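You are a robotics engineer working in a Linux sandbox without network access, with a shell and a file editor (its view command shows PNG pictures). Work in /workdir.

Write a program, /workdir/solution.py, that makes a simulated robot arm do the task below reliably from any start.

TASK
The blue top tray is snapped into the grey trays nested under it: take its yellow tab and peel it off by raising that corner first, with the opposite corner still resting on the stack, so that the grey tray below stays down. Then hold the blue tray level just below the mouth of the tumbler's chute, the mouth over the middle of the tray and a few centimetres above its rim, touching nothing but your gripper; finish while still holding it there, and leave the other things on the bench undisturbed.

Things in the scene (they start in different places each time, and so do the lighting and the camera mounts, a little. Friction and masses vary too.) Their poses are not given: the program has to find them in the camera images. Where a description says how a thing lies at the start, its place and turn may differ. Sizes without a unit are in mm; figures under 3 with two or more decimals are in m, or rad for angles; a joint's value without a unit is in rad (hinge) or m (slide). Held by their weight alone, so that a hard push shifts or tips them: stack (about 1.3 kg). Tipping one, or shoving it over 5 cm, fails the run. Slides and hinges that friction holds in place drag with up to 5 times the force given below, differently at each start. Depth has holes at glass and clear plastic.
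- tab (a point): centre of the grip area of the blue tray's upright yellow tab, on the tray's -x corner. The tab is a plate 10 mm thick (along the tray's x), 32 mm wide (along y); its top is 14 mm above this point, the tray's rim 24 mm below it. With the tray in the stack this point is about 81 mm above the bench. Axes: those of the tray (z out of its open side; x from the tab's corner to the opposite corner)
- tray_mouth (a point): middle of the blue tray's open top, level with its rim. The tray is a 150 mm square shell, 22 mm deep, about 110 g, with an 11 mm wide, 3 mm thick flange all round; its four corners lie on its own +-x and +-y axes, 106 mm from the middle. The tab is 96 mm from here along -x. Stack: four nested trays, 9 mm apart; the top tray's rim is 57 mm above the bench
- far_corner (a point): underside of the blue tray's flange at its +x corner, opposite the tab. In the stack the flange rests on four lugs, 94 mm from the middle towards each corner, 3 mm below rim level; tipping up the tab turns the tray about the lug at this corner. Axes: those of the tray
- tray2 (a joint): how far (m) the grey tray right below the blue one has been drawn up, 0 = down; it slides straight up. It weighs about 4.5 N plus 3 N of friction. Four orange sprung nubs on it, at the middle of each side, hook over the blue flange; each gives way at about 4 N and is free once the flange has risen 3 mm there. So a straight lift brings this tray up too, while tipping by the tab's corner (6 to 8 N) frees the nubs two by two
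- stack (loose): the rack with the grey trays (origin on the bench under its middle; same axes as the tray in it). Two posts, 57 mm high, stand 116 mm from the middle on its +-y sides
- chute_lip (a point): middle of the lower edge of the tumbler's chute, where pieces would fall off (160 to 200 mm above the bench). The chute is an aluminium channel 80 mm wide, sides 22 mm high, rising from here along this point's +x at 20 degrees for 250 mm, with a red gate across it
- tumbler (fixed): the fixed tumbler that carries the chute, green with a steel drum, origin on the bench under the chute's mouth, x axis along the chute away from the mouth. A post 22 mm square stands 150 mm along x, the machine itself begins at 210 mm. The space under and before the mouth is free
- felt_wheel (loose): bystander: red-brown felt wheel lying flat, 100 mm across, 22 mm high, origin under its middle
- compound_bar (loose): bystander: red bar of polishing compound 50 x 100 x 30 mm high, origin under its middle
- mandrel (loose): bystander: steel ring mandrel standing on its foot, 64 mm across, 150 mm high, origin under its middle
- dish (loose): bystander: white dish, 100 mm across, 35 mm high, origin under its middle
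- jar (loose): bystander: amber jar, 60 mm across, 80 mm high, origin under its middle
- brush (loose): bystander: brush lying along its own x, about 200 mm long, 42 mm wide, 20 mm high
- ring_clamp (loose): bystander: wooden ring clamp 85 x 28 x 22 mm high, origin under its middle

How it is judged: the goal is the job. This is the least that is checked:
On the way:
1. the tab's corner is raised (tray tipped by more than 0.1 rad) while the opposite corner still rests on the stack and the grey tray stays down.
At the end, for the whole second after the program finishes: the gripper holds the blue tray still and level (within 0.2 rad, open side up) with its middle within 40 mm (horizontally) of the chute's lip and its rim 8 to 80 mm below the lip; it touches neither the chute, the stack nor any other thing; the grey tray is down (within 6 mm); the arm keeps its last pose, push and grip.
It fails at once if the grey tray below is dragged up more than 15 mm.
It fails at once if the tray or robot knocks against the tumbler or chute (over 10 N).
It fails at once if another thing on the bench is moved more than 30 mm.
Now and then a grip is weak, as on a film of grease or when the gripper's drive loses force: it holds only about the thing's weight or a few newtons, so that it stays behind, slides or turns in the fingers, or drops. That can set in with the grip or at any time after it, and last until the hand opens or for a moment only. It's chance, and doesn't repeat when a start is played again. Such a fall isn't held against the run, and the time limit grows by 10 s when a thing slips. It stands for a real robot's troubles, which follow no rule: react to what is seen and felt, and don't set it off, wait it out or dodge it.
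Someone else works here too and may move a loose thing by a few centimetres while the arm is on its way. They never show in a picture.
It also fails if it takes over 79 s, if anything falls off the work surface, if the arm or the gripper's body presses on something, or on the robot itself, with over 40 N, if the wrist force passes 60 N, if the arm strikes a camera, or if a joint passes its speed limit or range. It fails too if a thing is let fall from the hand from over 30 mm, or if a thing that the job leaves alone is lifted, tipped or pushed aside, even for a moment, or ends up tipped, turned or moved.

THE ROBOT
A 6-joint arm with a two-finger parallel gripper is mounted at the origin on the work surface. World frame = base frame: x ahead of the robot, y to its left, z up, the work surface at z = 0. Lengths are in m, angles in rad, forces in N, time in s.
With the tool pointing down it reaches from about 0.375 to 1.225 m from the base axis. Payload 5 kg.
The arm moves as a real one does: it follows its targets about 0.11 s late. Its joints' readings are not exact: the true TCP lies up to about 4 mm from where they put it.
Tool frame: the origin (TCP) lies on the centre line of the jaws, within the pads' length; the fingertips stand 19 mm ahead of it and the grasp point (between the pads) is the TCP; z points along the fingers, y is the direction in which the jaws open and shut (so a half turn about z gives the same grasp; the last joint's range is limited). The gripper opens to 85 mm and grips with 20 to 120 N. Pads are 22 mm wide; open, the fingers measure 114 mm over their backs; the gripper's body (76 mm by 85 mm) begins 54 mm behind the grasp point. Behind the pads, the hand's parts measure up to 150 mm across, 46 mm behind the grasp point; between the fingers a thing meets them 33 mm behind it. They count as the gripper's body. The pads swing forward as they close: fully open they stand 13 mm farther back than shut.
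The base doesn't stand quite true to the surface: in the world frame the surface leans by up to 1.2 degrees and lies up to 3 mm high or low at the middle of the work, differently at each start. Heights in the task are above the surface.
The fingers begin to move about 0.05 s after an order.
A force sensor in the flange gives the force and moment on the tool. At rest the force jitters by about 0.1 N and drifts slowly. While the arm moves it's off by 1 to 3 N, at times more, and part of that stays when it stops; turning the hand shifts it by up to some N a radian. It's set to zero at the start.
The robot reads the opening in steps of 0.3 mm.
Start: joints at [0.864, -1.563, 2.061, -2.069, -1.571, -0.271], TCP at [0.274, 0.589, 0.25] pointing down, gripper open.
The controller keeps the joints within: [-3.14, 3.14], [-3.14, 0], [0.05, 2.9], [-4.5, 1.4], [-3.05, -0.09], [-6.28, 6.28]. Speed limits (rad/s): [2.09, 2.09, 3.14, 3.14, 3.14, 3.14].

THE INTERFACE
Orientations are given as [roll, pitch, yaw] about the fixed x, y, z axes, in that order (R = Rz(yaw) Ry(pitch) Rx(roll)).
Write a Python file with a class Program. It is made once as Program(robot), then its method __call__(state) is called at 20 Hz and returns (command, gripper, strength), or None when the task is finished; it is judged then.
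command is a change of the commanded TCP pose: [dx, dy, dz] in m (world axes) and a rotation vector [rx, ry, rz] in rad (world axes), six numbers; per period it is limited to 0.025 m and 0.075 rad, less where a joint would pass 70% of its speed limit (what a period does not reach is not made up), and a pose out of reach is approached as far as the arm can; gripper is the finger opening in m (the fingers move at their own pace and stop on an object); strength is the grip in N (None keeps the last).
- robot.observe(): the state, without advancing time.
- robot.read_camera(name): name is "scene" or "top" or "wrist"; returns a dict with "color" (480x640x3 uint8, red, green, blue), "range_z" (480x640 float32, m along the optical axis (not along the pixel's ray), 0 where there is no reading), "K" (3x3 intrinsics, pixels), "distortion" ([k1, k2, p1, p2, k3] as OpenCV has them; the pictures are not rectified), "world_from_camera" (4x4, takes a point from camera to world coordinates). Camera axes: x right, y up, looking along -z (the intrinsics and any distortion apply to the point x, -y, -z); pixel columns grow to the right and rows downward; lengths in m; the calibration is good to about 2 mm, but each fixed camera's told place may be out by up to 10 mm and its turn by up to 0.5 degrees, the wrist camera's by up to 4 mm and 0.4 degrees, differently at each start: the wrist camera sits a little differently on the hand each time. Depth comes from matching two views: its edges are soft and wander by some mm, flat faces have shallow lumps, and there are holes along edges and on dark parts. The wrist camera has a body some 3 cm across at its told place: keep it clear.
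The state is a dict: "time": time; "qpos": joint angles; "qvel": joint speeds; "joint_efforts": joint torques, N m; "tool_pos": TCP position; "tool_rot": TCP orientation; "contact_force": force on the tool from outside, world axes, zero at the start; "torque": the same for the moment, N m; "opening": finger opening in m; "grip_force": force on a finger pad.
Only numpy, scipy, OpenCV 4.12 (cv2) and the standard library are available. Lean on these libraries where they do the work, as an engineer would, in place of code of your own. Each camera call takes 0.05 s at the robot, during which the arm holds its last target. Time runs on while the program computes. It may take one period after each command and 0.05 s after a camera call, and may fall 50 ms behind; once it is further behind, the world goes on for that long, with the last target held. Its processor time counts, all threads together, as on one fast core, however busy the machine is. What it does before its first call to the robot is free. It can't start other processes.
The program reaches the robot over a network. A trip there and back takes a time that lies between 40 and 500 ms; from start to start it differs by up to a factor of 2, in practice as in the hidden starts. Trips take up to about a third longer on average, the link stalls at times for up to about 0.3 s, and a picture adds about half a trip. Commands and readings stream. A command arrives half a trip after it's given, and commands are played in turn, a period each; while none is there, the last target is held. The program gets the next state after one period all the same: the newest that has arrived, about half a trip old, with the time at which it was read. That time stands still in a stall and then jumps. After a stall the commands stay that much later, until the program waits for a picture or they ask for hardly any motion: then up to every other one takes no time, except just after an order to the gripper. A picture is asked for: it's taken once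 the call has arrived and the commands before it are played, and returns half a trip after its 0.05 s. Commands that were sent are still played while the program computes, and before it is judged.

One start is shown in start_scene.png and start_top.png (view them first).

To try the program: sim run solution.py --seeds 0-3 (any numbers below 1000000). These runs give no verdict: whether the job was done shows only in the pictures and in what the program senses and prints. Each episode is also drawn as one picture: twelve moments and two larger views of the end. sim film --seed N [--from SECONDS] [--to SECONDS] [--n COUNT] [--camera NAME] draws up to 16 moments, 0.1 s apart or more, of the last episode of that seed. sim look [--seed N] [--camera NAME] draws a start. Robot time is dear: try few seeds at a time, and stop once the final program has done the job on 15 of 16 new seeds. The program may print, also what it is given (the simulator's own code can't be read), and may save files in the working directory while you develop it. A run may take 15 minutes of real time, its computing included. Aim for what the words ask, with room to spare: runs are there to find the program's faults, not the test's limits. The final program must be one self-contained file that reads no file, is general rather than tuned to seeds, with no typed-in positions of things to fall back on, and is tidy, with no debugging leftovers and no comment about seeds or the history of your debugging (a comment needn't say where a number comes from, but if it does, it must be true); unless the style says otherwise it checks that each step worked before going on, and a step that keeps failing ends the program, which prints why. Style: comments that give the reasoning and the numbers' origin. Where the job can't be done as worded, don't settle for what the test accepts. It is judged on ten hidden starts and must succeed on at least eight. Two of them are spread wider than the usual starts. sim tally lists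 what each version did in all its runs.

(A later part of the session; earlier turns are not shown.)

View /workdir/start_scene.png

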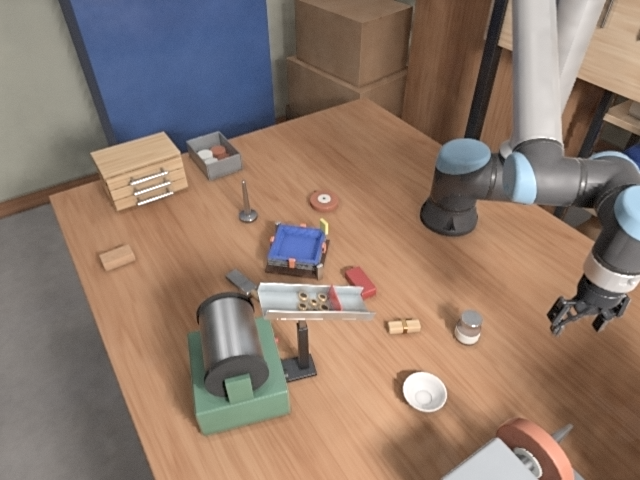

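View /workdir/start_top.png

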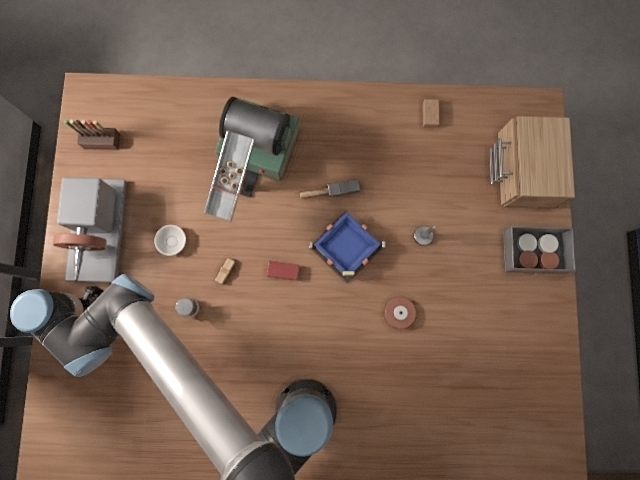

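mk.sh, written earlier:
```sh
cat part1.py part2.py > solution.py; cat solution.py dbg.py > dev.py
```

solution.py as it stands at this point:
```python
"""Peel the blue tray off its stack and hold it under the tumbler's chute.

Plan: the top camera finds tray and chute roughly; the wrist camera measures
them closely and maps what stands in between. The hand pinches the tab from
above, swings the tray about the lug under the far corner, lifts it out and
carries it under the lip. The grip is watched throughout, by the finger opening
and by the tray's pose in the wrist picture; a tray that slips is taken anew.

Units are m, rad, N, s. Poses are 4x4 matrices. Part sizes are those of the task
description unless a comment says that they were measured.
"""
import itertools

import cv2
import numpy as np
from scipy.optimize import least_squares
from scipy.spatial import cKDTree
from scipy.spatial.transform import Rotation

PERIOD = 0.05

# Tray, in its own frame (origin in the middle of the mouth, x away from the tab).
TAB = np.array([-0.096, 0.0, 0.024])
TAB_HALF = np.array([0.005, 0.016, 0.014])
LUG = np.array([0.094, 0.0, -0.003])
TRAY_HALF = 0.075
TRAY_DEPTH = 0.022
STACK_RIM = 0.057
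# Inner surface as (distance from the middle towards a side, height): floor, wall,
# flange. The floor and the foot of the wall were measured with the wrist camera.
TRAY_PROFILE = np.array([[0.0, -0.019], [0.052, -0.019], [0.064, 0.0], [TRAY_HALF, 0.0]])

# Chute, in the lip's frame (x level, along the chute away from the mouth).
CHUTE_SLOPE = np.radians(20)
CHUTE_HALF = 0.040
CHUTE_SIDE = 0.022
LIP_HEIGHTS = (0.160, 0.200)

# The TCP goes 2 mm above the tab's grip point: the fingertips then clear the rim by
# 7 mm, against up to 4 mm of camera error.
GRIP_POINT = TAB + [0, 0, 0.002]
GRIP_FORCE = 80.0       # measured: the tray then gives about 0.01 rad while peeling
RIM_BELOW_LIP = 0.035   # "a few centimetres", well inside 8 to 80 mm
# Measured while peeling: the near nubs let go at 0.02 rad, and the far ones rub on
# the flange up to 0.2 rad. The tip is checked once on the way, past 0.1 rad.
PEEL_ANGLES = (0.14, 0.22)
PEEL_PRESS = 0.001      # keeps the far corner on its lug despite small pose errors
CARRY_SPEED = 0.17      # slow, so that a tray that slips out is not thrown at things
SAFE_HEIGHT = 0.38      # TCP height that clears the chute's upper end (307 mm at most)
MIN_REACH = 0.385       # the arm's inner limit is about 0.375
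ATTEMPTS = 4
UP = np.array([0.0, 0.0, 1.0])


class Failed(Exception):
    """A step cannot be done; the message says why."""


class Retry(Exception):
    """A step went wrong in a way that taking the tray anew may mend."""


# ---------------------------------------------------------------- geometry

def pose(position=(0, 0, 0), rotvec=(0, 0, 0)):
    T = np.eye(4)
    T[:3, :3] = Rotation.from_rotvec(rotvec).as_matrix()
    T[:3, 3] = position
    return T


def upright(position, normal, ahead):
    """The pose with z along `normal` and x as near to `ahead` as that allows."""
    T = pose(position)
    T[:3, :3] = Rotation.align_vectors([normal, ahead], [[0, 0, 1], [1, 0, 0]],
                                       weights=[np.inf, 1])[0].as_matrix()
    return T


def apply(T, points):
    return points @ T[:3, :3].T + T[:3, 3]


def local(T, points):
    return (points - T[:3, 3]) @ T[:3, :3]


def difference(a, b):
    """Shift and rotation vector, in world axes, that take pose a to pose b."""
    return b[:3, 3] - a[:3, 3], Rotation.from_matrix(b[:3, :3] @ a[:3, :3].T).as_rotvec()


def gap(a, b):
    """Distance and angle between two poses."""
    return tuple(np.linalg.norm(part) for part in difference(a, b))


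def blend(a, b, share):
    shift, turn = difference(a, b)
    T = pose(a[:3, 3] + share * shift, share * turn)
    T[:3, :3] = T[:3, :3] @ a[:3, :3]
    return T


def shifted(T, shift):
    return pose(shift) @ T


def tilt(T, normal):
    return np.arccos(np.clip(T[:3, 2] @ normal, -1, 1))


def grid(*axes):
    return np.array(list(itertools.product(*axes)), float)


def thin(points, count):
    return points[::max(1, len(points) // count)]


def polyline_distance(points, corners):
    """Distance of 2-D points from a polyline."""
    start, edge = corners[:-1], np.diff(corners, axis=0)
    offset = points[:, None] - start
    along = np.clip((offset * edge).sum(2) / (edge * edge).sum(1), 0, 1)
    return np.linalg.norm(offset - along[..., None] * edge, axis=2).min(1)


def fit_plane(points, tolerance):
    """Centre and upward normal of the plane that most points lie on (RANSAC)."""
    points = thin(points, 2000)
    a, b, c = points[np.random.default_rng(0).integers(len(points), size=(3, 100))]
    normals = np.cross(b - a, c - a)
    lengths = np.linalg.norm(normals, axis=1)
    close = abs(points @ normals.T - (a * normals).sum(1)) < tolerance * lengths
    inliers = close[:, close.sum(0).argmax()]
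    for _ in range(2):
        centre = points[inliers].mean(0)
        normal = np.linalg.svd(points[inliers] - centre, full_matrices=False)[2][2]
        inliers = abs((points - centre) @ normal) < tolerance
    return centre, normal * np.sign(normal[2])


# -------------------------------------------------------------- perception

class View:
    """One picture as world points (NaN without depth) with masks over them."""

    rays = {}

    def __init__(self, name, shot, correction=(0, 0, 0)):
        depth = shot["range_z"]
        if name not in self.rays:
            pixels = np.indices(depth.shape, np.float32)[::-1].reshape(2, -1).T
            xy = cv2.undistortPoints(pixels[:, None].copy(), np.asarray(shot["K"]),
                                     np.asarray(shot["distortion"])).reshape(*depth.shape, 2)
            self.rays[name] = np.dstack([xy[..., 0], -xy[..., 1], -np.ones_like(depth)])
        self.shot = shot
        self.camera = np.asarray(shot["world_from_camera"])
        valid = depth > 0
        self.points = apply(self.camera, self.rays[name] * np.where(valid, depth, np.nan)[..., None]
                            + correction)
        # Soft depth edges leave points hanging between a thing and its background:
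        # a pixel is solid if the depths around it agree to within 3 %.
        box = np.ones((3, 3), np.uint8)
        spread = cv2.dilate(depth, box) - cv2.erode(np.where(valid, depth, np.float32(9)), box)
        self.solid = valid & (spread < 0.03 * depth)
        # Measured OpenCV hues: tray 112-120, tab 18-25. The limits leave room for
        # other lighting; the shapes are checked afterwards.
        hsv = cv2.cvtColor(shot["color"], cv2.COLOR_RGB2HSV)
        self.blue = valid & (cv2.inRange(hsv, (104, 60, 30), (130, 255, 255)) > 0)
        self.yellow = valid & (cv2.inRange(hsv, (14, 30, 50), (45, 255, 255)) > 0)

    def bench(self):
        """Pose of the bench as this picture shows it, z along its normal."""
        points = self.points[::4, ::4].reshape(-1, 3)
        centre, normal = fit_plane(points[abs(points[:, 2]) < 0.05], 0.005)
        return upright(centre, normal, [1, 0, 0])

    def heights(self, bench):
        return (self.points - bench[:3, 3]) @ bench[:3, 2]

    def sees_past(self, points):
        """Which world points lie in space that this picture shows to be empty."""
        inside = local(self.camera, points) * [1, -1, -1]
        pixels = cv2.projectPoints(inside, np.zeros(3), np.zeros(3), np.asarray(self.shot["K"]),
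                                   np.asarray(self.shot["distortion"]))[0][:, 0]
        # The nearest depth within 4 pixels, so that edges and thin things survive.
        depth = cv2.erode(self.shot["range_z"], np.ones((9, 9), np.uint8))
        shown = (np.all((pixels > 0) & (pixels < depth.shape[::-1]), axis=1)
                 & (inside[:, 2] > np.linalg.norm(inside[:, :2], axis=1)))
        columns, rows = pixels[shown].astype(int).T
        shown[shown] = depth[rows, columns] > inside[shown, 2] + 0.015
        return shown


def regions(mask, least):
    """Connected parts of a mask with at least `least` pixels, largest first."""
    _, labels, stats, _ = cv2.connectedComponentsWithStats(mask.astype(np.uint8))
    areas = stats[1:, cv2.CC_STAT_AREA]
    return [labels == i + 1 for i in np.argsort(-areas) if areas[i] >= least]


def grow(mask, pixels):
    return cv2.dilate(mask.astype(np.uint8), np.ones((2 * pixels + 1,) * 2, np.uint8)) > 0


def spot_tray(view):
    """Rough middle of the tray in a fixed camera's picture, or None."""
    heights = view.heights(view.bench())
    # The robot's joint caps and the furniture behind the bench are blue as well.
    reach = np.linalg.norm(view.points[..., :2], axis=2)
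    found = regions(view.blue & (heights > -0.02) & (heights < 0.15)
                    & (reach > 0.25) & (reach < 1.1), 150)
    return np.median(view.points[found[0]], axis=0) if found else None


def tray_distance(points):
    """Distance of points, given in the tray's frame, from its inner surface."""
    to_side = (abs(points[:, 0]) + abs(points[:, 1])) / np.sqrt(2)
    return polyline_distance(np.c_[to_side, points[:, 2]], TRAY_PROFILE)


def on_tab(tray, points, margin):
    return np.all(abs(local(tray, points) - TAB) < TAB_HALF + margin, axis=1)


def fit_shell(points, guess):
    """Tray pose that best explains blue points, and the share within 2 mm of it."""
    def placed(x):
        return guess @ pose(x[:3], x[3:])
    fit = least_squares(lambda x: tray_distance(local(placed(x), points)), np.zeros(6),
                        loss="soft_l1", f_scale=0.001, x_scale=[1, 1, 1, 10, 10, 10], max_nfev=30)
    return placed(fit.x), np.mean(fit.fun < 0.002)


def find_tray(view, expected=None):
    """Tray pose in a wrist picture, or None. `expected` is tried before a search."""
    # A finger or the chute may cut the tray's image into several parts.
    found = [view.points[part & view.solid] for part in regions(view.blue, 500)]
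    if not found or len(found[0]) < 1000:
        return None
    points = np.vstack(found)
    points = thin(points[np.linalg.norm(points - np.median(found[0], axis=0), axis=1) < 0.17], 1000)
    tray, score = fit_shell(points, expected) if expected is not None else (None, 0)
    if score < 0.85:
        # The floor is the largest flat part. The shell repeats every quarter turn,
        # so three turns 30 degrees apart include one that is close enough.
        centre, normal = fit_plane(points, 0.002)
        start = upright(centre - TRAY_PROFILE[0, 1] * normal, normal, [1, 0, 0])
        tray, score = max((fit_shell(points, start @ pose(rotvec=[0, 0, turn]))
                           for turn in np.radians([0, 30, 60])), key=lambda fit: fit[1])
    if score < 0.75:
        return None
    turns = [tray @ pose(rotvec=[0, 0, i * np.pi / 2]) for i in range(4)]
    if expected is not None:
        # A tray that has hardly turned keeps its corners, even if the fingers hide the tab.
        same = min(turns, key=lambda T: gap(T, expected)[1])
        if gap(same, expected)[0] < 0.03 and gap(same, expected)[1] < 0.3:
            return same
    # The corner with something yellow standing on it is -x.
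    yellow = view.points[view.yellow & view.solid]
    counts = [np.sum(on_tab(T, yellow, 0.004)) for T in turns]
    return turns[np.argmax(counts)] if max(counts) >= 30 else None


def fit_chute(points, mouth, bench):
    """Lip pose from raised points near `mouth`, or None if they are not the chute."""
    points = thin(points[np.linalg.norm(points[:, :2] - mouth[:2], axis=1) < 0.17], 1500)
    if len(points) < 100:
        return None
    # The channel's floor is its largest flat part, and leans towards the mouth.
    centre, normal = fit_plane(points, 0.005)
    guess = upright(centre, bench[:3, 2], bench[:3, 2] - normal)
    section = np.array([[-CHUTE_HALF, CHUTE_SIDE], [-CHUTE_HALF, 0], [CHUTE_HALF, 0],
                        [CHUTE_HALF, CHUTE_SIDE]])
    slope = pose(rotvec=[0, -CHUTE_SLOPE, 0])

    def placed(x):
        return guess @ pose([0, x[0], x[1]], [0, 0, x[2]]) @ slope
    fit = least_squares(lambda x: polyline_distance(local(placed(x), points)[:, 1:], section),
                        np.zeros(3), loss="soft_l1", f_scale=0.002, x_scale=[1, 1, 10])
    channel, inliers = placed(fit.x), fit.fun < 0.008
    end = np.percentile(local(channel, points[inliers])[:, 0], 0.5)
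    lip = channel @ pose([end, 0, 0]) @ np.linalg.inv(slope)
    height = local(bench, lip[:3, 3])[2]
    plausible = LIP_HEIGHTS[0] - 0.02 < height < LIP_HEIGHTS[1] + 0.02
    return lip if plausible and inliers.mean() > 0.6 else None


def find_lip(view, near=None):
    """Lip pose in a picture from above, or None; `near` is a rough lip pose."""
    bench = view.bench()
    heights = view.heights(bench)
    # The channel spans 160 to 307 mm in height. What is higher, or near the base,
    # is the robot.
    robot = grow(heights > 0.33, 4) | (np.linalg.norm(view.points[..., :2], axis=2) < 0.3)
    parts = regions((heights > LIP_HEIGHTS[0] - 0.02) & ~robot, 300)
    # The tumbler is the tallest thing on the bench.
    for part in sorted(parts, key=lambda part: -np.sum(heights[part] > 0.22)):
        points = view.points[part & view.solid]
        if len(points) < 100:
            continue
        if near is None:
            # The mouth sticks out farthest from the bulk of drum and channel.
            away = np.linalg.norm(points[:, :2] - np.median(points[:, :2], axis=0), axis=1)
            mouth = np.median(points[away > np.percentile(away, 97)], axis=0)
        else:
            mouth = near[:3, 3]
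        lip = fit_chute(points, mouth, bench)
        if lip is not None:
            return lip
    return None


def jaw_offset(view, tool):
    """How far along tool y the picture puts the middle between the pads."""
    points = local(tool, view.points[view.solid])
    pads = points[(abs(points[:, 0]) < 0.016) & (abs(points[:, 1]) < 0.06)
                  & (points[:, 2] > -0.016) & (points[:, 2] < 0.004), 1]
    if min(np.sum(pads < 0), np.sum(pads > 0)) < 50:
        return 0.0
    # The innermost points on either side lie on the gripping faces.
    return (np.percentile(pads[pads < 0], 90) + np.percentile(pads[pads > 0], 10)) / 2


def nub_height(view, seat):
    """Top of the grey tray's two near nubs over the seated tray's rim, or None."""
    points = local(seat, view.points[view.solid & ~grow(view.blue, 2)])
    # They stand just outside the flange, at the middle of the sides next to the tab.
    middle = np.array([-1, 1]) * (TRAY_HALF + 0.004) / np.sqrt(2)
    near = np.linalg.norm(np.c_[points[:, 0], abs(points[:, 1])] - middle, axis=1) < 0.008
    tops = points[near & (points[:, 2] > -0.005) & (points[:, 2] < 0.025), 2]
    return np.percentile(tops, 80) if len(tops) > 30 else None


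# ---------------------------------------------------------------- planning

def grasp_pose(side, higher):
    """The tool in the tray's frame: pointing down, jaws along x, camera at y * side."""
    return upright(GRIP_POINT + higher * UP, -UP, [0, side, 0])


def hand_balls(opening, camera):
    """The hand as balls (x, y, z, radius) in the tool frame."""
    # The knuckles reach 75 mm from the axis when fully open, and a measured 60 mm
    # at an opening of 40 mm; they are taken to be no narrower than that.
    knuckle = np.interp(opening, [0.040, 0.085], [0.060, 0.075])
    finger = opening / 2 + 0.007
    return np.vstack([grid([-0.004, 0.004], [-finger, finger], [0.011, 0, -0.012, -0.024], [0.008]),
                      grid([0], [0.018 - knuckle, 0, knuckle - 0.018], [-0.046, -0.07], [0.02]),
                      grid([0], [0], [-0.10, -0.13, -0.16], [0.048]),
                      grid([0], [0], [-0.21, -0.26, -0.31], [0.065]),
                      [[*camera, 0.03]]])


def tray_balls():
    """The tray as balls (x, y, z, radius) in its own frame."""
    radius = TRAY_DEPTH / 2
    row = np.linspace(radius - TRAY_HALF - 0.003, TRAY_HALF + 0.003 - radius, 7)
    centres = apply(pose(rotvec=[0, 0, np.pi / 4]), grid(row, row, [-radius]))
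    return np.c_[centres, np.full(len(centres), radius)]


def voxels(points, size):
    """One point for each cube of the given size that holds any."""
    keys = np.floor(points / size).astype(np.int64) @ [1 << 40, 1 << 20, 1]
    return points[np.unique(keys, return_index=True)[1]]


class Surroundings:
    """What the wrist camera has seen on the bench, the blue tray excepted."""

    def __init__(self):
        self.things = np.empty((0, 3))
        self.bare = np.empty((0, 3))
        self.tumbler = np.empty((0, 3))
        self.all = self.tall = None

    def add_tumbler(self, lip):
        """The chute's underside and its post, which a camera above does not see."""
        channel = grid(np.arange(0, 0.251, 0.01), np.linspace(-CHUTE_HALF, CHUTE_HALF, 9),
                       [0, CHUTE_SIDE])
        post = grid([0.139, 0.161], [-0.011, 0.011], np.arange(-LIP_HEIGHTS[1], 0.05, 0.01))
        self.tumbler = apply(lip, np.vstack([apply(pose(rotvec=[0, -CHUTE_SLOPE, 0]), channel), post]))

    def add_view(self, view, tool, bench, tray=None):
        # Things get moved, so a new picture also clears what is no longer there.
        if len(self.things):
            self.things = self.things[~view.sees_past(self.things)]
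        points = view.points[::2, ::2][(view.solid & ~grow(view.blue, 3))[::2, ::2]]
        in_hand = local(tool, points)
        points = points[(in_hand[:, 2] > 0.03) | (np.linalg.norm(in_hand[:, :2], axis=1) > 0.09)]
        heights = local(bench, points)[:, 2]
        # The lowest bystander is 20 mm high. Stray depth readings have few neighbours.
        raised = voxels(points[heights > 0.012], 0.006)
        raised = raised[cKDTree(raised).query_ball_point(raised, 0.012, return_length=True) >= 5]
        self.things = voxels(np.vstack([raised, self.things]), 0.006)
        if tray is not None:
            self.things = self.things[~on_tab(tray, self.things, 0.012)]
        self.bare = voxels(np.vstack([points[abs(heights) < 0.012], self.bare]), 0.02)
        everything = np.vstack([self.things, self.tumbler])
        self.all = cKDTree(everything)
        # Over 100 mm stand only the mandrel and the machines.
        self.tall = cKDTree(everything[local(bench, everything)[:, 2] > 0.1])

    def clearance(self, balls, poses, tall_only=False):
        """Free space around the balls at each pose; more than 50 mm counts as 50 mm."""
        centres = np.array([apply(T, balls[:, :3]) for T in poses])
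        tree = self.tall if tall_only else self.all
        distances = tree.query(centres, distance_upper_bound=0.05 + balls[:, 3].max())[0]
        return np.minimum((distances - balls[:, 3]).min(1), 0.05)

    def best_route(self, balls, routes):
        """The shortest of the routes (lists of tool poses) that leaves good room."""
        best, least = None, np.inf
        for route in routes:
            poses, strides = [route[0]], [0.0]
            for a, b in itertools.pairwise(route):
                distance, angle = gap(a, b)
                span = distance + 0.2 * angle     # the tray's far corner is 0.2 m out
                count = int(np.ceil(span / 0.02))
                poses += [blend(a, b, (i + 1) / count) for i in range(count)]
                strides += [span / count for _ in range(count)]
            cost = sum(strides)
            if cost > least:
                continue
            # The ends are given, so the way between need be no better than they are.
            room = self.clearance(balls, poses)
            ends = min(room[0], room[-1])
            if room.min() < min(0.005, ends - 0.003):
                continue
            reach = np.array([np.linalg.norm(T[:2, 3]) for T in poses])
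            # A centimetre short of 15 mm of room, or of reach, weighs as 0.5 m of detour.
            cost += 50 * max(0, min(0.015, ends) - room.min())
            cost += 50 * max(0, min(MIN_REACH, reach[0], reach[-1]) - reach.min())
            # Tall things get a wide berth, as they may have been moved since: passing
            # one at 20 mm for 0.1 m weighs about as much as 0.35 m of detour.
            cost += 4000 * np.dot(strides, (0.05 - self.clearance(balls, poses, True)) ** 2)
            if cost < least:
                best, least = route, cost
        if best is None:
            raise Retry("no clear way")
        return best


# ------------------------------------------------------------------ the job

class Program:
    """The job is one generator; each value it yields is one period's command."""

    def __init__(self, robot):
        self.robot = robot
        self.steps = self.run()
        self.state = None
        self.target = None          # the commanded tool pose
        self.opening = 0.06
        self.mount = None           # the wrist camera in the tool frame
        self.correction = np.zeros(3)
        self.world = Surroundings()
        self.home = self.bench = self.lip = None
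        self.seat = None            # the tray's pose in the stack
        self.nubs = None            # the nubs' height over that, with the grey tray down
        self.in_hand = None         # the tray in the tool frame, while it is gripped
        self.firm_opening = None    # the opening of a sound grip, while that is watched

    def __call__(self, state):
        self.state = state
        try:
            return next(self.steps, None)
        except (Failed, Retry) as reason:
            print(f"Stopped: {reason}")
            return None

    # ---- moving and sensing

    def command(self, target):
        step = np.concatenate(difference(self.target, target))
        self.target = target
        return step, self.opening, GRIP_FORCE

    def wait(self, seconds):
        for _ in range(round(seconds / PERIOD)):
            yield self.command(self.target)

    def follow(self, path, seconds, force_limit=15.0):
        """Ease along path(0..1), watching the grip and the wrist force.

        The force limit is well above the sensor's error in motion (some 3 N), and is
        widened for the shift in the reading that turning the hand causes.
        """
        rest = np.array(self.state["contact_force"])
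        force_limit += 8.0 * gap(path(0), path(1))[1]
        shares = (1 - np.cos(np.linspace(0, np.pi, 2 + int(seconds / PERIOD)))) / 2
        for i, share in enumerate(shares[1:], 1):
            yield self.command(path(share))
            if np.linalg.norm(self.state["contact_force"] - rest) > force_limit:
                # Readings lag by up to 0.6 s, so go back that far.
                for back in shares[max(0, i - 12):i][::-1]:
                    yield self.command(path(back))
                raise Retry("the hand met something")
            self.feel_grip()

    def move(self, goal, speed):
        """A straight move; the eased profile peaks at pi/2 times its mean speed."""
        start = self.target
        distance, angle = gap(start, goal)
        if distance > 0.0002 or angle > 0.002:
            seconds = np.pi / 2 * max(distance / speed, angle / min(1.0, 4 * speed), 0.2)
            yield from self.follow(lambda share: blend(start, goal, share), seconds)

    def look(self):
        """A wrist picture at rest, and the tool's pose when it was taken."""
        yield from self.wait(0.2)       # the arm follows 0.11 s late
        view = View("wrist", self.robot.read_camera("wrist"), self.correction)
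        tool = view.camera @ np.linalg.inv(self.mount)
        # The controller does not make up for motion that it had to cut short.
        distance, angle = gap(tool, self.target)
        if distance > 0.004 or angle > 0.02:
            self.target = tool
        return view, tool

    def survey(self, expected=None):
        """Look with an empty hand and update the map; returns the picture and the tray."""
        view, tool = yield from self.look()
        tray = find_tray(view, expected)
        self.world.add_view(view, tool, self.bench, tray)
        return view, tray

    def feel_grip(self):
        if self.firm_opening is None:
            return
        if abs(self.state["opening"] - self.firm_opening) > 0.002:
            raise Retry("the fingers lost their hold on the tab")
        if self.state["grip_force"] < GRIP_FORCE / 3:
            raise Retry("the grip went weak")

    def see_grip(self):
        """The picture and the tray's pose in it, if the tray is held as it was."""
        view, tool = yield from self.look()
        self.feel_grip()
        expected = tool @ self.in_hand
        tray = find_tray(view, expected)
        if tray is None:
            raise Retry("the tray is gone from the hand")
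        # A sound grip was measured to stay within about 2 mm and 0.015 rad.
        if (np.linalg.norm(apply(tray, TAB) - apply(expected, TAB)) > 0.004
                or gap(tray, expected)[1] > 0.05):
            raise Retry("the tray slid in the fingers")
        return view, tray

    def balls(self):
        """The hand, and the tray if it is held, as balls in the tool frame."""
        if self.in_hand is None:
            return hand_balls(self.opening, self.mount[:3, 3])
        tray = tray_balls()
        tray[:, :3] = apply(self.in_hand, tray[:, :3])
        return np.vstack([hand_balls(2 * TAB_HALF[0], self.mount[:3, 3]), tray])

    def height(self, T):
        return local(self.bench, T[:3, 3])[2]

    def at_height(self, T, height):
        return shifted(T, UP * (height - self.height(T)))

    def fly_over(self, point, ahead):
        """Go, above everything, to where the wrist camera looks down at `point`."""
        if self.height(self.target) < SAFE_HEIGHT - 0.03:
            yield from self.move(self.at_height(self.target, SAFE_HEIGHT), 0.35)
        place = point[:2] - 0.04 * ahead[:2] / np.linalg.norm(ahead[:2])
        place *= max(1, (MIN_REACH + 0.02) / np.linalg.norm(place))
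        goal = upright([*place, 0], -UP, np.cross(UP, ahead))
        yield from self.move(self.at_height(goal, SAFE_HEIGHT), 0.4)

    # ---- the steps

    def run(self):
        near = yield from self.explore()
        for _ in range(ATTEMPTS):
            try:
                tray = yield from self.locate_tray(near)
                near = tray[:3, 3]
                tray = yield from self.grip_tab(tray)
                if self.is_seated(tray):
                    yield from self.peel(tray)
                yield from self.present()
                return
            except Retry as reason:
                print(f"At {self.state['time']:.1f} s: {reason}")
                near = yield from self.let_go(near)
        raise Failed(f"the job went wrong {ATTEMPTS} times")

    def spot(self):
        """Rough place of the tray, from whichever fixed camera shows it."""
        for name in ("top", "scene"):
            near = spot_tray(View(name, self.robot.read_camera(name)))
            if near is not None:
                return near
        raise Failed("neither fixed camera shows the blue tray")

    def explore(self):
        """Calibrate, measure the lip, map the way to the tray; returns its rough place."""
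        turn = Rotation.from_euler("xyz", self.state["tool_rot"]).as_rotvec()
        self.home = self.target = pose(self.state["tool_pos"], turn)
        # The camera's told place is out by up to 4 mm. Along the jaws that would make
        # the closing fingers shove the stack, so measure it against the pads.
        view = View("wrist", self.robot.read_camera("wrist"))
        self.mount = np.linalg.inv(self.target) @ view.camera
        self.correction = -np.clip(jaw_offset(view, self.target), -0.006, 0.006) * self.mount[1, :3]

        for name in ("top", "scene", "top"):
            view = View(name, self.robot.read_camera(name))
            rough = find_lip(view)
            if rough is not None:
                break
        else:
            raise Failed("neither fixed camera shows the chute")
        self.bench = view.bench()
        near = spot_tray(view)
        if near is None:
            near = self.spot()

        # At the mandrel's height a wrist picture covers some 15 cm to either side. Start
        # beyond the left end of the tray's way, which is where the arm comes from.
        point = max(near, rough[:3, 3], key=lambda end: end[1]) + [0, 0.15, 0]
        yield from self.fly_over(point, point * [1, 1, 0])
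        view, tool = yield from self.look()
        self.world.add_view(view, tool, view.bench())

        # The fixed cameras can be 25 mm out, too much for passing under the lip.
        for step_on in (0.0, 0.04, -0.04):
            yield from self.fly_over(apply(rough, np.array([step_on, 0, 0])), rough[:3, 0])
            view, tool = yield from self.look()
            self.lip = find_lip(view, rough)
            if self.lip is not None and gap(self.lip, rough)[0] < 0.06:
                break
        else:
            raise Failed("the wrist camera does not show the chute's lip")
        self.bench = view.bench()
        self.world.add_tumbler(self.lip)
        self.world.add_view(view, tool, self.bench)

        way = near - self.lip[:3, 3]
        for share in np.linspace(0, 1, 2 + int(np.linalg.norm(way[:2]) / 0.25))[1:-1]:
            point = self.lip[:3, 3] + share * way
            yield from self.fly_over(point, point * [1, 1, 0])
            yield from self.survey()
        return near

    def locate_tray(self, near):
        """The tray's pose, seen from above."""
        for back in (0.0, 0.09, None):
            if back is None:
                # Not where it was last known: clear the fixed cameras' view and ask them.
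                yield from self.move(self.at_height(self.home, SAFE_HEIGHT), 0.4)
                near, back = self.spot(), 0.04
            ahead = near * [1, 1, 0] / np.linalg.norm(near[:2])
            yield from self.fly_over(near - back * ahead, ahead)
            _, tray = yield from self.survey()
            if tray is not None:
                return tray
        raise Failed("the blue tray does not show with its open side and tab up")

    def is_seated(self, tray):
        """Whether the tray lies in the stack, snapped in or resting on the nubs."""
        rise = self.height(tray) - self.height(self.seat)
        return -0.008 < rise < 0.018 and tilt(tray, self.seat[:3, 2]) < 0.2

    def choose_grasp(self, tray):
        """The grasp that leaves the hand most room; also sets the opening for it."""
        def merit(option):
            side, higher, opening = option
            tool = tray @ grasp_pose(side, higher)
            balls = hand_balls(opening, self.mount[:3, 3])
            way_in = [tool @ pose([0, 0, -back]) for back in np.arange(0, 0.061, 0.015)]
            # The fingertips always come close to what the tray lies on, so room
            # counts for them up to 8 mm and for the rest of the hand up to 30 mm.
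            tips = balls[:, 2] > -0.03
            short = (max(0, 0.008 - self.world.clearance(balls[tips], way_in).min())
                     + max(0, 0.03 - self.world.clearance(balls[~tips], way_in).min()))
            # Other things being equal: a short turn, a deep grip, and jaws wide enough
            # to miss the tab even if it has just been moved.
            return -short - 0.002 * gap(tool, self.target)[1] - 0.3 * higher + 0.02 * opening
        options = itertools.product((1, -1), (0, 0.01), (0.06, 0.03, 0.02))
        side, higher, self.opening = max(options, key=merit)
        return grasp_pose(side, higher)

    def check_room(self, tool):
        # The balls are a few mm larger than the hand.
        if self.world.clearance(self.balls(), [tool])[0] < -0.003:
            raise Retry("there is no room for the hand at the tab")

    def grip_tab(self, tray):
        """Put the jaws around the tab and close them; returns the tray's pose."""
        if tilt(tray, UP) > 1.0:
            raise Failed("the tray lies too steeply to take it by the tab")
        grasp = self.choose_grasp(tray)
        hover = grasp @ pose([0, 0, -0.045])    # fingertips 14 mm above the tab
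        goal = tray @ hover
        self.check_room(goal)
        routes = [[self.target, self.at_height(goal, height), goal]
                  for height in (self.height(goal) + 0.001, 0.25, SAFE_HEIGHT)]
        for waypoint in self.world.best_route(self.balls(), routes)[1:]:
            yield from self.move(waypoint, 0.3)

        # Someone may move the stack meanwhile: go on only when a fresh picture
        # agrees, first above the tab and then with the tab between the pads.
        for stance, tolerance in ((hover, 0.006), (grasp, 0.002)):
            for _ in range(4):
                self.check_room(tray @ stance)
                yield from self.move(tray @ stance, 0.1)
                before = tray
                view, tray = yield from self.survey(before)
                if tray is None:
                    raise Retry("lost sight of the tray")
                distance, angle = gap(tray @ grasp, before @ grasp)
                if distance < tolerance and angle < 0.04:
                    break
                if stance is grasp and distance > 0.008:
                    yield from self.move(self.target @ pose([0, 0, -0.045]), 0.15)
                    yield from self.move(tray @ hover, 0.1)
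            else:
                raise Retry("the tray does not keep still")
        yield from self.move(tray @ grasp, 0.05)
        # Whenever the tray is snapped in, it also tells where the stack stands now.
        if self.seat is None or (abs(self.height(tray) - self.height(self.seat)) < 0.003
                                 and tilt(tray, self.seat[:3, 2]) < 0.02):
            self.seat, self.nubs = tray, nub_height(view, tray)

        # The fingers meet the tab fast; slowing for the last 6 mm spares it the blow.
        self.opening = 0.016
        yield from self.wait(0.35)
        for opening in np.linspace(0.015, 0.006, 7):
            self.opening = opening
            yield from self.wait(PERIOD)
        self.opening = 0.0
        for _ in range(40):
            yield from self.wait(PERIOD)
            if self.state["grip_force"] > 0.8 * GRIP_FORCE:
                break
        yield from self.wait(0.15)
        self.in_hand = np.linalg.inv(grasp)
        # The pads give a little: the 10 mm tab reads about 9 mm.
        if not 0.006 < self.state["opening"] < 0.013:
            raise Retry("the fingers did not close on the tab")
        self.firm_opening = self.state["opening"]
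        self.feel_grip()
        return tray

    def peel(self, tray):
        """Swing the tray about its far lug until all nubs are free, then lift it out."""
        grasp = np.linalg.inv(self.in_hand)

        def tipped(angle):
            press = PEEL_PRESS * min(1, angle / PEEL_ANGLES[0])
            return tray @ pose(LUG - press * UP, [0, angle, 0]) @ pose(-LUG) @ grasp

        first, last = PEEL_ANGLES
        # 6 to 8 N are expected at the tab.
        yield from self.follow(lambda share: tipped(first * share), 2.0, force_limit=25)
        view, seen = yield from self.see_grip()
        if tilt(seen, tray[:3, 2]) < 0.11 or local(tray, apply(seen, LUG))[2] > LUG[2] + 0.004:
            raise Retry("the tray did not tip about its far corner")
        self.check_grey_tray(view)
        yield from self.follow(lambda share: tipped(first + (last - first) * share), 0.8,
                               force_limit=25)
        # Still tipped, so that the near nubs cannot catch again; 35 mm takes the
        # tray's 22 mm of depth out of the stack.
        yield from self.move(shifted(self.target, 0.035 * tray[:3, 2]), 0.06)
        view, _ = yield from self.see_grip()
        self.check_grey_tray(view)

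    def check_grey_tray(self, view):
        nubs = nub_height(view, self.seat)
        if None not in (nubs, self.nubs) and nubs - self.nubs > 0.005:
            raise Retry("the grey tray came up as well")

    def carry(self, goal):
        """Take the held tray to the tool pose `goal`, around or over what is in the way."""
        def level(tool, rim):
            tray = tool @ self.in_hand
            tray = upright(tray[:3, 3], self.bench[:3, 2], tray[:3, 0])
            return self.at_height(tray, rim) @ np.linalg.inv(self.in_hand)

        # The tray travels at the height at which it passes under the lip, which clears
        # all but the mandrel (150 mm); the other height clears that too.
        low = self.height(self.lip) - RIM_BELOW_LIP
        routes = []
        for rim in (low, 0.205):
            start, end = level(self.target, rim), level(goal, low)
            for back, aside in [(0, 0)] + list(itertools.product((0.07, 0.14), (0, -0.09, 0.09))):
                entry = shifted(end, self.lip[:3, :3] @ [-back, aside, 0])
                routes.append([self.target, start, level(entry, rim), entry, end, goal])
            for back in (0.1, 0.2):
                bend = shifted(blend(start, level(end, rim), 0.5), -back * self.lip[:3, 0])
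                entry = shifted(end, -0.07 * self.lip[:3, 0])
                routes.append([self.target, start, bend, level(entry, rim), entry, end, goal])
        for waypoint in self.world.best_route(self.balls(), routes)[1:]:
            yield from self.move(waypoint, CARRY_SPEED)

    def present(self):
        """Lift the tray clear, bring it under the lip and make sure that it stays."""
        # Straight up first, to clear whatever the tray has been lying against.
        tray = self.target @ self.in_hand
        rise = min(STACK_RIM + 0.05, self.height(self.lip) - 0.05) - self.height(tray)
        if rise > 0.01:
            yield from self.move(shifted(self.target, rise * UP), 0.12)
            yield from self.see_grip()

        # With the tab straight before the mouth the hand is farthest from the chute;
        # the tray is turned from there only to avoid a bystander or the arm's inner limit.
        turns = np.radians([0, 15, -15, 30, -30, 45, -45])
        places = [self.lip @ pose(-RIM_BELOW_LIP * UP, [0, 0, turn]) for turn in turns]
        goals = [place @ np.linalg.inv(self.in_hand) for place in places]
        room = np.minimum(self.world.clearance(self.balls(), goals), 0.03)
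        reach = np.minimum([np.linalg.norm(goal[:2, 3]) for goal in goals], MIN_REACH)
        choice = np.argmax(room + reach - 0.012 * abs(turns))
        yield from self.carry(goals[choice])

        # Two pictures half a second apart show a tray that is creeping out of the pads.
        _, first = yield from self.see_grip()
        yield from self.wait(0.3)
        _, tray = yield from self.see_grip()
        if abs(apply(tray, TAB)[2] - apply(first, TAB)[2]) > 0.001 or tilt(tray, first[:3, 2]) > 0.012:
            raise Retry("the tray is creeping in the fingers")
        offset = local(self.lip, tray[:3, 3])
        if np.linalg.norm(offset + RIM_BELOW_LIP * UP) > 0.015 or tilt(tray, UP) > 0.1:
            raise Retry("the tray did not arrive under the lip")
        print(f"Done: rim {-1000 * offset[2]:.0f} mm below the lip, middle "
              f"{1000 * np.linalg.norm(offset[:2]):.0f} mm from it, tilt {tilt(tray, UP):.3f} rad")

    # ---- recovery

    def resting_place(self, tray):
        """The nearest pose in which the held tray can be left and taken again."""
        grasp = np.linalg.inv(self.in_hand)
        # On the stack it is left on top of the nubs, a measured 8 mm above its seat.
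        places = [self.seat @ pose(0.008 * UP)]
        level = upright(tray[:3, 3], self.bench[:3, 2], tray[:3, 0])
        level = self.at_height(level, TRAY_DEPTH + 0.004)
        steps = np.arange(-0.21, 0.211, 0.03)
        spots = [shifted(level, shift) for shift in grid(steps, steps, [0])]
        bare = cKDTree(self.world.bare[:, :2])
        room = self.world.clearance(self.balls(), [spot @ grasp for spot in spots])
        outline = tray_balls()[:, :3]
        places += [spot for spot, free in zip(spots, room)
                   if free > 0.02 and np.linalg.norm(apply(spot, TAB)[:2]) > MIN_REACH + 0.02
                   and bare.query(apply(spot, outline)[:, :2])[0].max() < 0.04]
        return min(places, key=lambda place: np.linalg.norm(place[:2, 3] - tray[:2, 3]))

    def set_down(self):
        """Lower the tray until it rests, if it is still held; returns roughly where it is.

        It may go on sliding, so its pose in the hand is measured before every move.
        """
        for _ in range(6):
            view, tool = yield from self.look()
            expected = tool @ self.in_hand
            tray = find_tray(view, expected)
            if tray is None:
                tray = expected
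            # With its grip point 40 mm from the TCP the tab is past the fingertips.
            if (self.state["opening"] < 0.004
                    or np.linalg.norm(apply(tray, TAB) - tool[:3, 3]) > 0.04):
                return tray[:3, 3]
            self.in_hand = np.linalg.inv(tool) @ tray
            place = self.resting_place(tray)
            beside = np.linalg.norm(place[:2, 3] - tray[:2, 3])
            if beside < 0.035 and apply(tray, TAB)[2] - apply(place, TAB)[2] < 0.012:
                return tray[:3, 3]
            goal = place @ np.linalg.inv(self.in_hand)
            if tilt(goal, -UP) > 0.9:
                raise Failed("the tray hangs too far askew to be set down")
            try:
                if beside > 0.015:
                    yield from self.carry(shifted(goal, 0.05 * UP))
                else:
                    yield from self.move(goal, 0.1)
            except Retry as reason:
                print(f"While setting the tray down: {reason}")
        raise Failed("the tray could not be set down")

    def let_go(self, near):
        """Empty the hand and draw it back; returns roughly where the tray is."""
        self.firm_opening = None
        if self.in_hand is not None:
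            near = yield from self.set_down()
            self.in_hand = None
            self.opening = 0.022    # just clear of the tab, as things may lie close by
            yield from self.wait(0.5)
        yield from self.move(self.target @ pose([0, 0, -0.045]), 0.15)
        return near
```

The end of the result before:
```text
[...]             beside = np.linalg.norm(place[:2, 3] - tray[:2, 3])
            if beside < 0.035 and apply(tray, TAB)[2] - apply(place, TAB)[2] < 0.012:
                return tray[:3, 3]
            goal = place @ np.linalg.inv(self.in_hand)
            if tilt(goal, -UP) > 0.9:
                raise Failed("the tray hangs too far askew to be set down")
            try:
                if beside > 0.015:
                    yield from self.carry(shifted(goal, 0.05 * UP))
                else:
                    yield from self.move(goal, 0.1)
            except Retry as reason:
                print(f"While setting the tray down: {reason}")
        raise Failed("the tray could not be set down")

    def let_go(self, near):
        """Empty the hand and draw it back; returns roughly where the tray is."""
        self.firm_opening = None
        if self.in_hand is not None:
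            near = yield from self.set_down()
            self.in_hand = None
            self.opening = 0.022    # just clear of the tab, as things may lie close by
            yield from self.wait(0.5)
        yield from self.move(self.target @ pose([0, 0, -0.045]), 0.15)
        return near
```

```bash
cd /workdir; sed -i 's/# Over 100 mm stand only the mandrel and the machines./# Of the loose things only the mandrel stands over 100 mm high./; s/on top of the nubs, a measured 8 mm above its seat/on top of the nubs, measured at about 8 mm above its seat/' part2.py; sh mk.sh
python3 - <<'E'
from solution import *
import pickle,glob
d=pickle.load(open(sorted(glob.glob('data/w_*'))[0],'rb'));v=View('wrist',d['t1']);b=v.bench()
w=Surroundings();st=d['t1']['st'];tool=pose(st['tool_pos'],Rotation.from_euler('xyz',st['tool_rot']).as_rotvec())
w.add_view(v,tool,shifted(b,UP));print(len(w.things),len(w.bare));w.add_view(v,tool,b);print(len(w.things))
E
awk 'length>100' solution.py; sim run solution.py --seeds 100-115 | grep -v printed; sim tally | tail -3
```

```text
0 0
1056
        self.tumbler = apply(lip, np.vstack([apply(pose(rotvec=[0, -CHUTE_SLOPE, 0]), channel), post]))
        if abs(apply(tray, TAB)[2] - apply(first, TAB)[2]) > 0.001 or tilt(tray, first[:3, 2]) > 0.012:
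seed 100: ran (24.08 s, 0.45 s of it while the program computed)
  peaks (forces smoothed over 0.04 s; joint_speed as a share of its limit): {'wrist_N': 7.51, 'joint_speed': 0.46}
    Done: rim 35 mm below the lip, middle 1 mm from it, tilt 0.019 rad
seed 101: ran (25.24 s, 0.44 s of it while the program computed)
  peaks (forces smoothed over 0.04 s; joint_speed as a share of its limit): {'wrist_N': 7.58, 'joint_speed': 0.53}
    Done: rim 35 mm below the lip, middle 2 mm from it, tilt 0.016 rad
seed 102: ran (26.62 s, 0.71 s of it while the program computed)
  peaks (forces smoothed over 0.04 s; joint_speed as a share of its limit): {'wrist_N': 6.92, 'joint_speed': 0.49}
    Done: rim 35 mm below the lip, middle 2 mm from it, tilt 0.015 rad
seed 103: ran (26.8 s, 0.7 s of it while the program computed)
  peaks (forces smoothed over 0.04 s; joint_speed as a share of its limit): {'wrist_N': 8.72, 'joint_speed': 0.49}
    Done: rim 35 mm below the lip, middle 1 mm from it, tilt 0.008 rad
seed 104: ran (24.25 s, 0.28 s of it while the program computed)
  peaks (forces smoothed over 0.04 s; joint_speed as a share of its limit): {'wrist_N': 7.06, 'joint_speed': 0.51}
    Done: rim 35 mm below the lip, middle 1 mm from it, tilt 0.021 rad
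seed 105: ran (22.67 s, 0.47 s of it while the program computed)
  peaks (forces smoothed over 0.04 s; joint_speed as a share of its limit): {'wrist_N': 7.93, 'joint_speed': 0.49}
    Done: rim 36 mm below the lip, middle 2 mm from it, tilt 0.021 rad
seed 106: ran (24.68 s, 0.52 s of it while the program computed)
  peaks (forces smoothed over 0.04 s; joint_speed as a share of its limit): {'wrist_N': 10.43, 'joint_speed': 0.45}
    Done: rim 36 mm below the lip, middle 1 mm from it, tilt 0.020 rad
seed 107: ran (26.32 s, 0.48 s of it while the program computed)
  peaks (forces smoothed over 0.04 s; joint_speed as a share of its limit): {'wrist_N': 8.03, 'joint_speed': 0.47}
    Done: rim 36 mm below the lip, middle 1 mm from it, tilt 0.021 rad
seed 108: ran (25.93 s, 0.48 s of it while the program computed)
  peaks (forces smoothed over 0.04 s; joint_speed as a share of its limit): {'wrist_N': 8.49, 'joint_speed': 0.48}
    Done: rim 35 mm below the lip, middle 1 mm from it, tilt 0.017 rad
seed 109: ran (24.03 s, 0.34 s of it while the program computed)
  peaks (forces smoothed over 0.04 s; joint_speed as a share of its limit): {'wrist_N': 7.34, 'joint_speed': 0.49}
    Done: rim 35 mm below the lip, middle 0 mm from it, tilt 0.016 rad
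seed 110: ran (28.21 s, 0.45 s of it while the program computed)
  peaks (forces smoothed over 0.04 s; joint_speed as a share of its limit): {'wrist_N': 8.08, 'joint_speed': 0.43}
    Done: rim 35 mm below the lip, middle 0 mm from it, tilt 0.018 rad
seed 111: ran (26.54 s, 0.52 s of it while the program computed)
  peaks (forces smoothed over 0.04 s; joint_speed as a share of its limit): {'wrist_N': 6.78, 'joint_speed': 0.45}
    Done: rim 36 mm below the lip, middle 1 mm from it, tilt 0.012 rad
seed 112: ran (26.44 s, 0.38 s of it while the program computed)
  peaks (forces smoothed over 0.04 s; joint_speed as a share of its limit): {'wrist_N': 7.93, 'joint_speed': 0.48}
    Done: rim 35 mm below the lip, middle 1 mm from it, tilt 0.007 rad
seed 113: ran (27.02 s, 0.28 s of it while the program computed)
  peaks (forces smoothed over 0.04 s; joint_speed as a share of its limit): {'wrist_N': 7.01, 'joint_speed': 0.45}
    Done: rim 35 mm below the lip, middle 1 mm from it, tilt 0.007 rad
seed 114: ran (29.7 s, 0.34 s of it while the program computed)
  peaks (forces smoothed over 0.04 s; joint_speed as a share of its limit): {'wrist_N': 8.12, 'joint_speed': 0.49}
    Done: rim 35 mm below the lip, middle 1 mm from it, tilt 0.006 rad
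seed 115: ran (25.67 s, 0.49 s of it while the program computed)
  peaks (forces smoothed over 0.04 s; joint_speed as a share of its limit): {'wrist_N': 9.38, 'joint_speed': 0.51}
    Done: rim 36 mm below the lip, middle 1 mm from it, tilt 0.015 rad
seed 100 drawn, picture: /workdir/pics/film_67_100.png
seed 101 drawn, picture: /workdir/pics/film_67_101.png
seed 102 drawn, picture: /workdir/pics/film_67_102.png
seed 103 drawn, picture: /workdir/pics/film_67_103.png
seed 104 drawn, picture: /workdir/pics/film_67_104.png
seed 105 drawn, picture: /workdir/pics/film_67_105.png
seed 106 drawn, picture: /workdir/pics/film_67_106.png
seed 107 drawn, picture: /workdir/pics/film_67_107.png
seed 108 drawn, picture: /workdir/pics/film_67_108.png
seed 109 drawn, picture: /workdir/pics/film_67_109.png
seed 110 drawn, picture: /workdir/pics/film_67_110.png
seed 111 drawn, picture: /workdir/pics/film_67_111.png
seed 112 drawn, picture: /workdir/pics/film_67_112.png
seed 113 drawn, picture: /workdir/pics/film_67_113.png
seed 114 drawn, picture: /workdir/pics/film_67_114.png
seed 115 drawn, picture: /workdir/pics/film_67_115.png
16 run
version 16, dev.py: 1 runs, on seeds 20; peak wrist force 10 N, highest fall 0 mm, largest shift of a thing to be left alone 0 mm
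version 17, dev.py: 1 runs, on seeds 21; peak wrist force 7 N, highest fall 0 mm, largest shift of a thing to be left alone 0 mm
version 18, solution.py as it stands: 16 runs, on seeds 100-115; peak wrist force 10 N, highest fall 0 mm, largest shift of a thing to be left alone 0 mm
```

```bash
cd /workdir; python3 - <<'E'
import cv2,numpy as np
t=[]
for s in range(100,116):
    a=cv2.imread('pics/film_67_%d.png'%s)
    t.append(np.hstack([cv2.resize(a[675:,:600],(300,225),interpolation=cv2.INTER_AREA),a[450:675,900:],a[760:985,760:1090]]))
cv2.imwrite('pics/a.png',np.vstack([np.hstack(t[i:i+2]) for i in range(0,16,2)]))
E
```

View /workdir/pics/a.png

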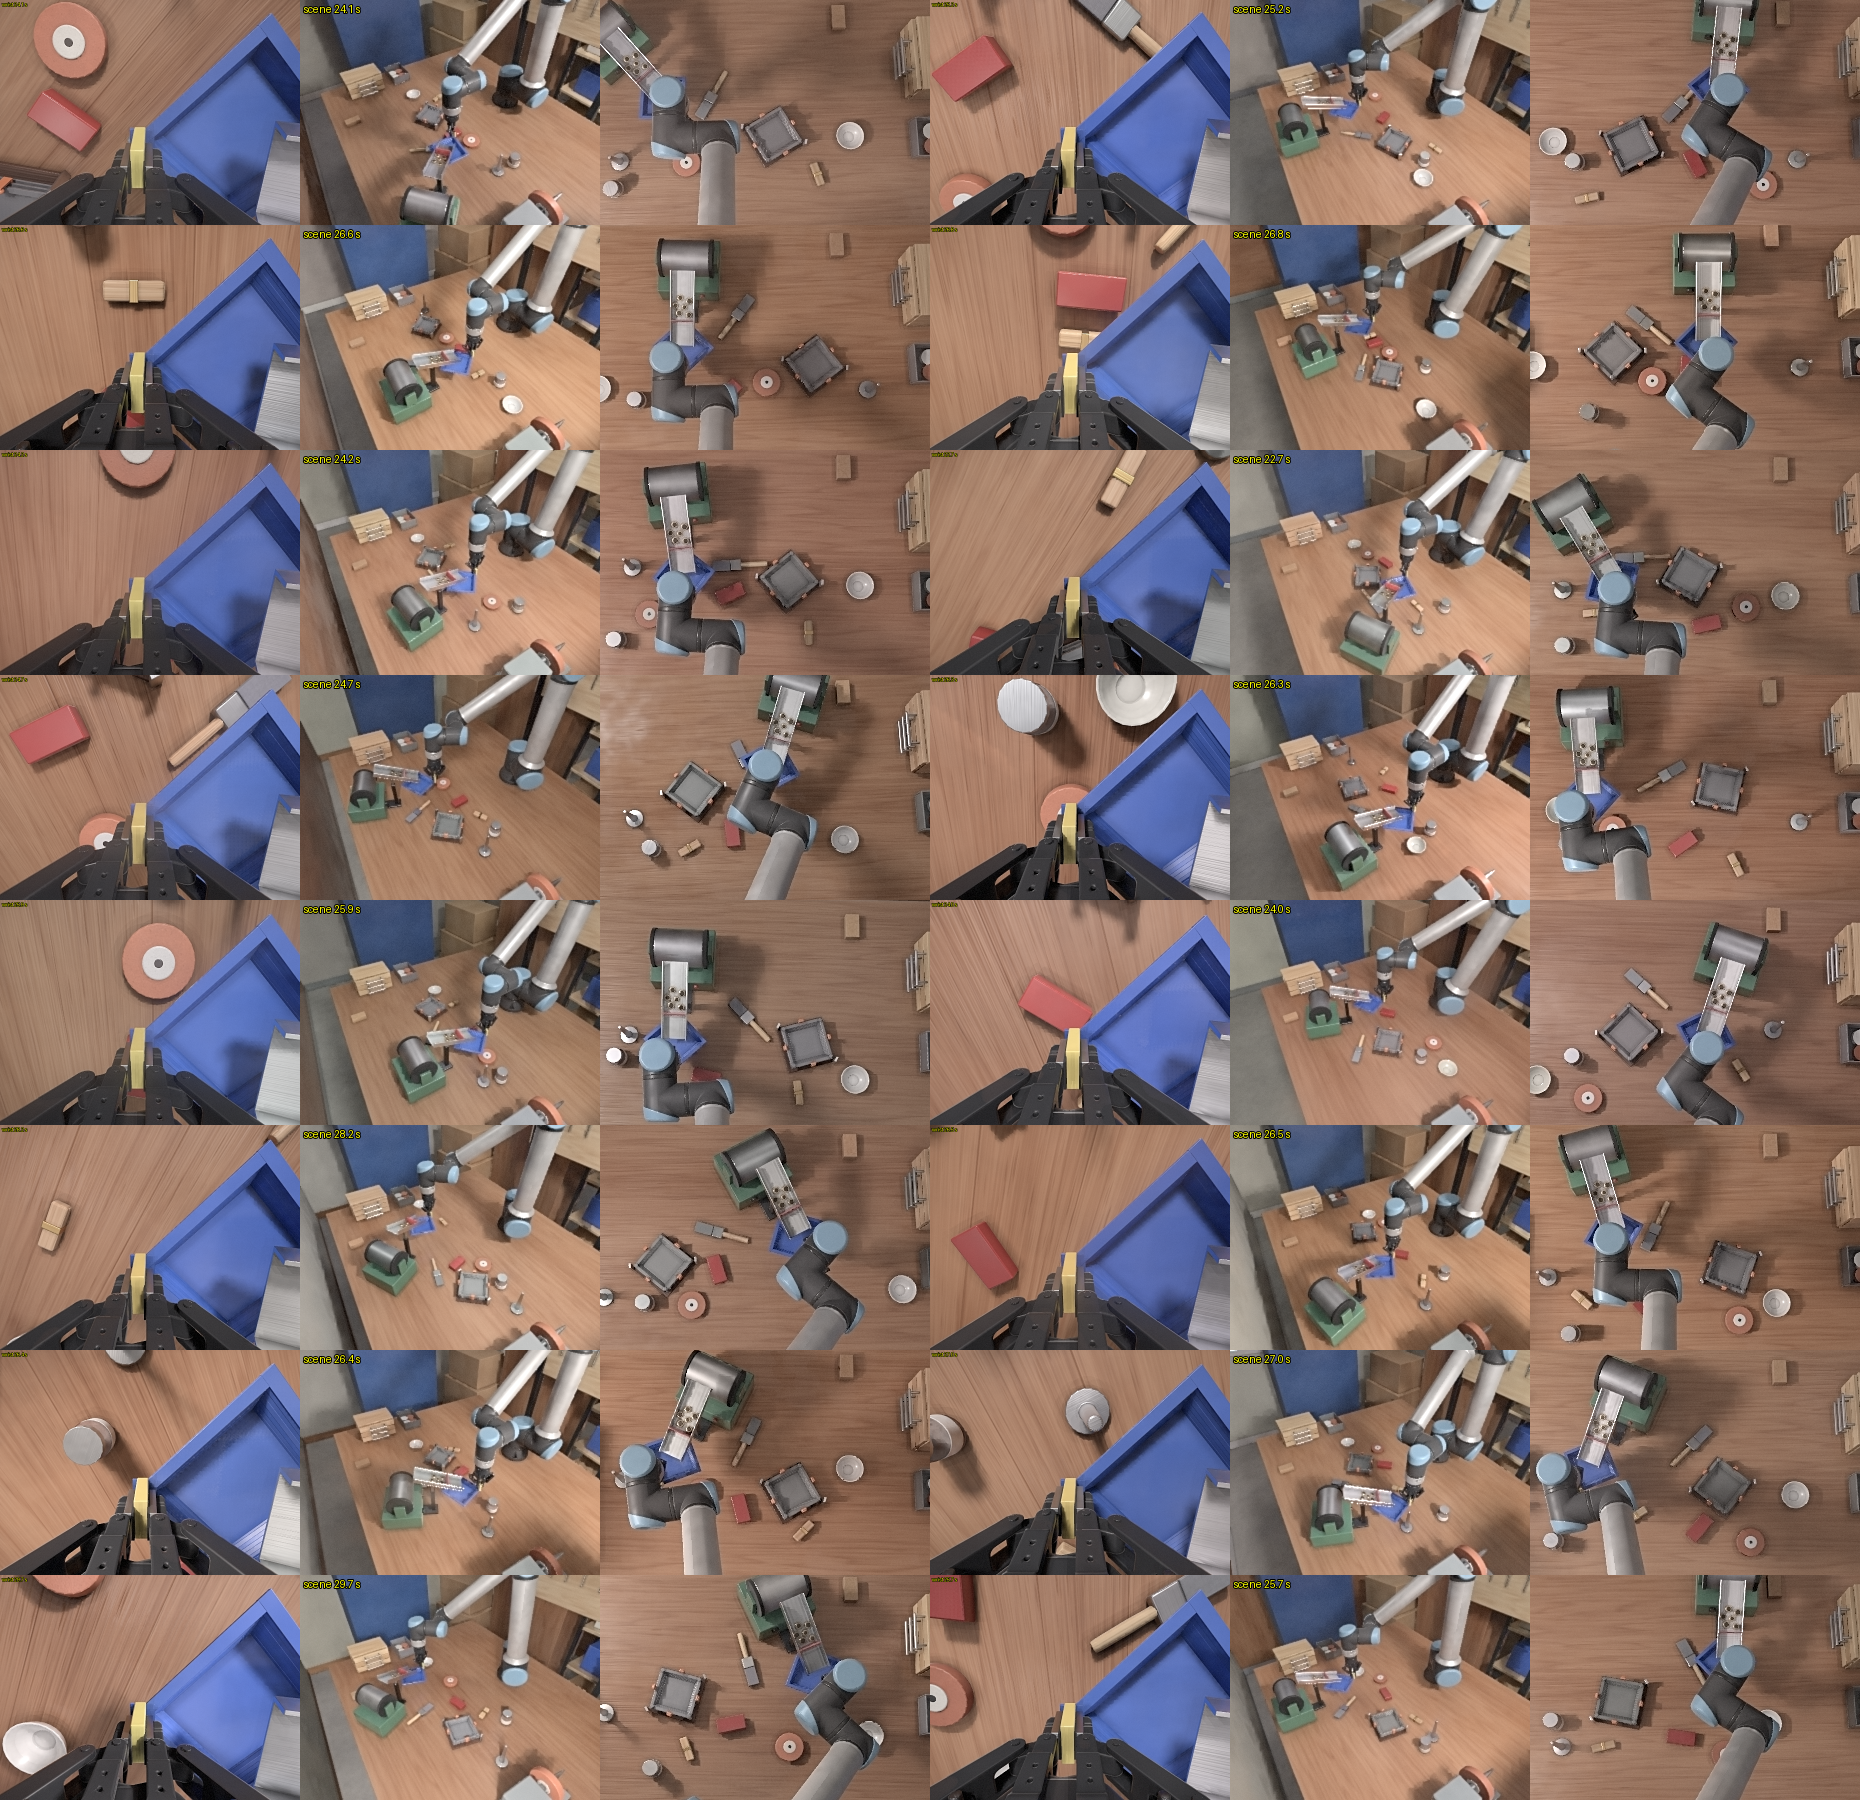

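```bash
cd /workdir; rm -rf data __pycache__ c.py v.py v2.py v3.py vm.py t1.py e.py exp.py grab.py look.py part1.py part2.py dbg.py dev.py mk.sh; ls; sim tally | tail -1
```

```text
pics
solution.py
start_scene.png
start_top.png
version 18, solution.py as it stands: 16 runs, on seeds 100-115; peak wrist force 10 N, highest fall 0 mm, largest shift of a thing to be left alone 0 mm
```

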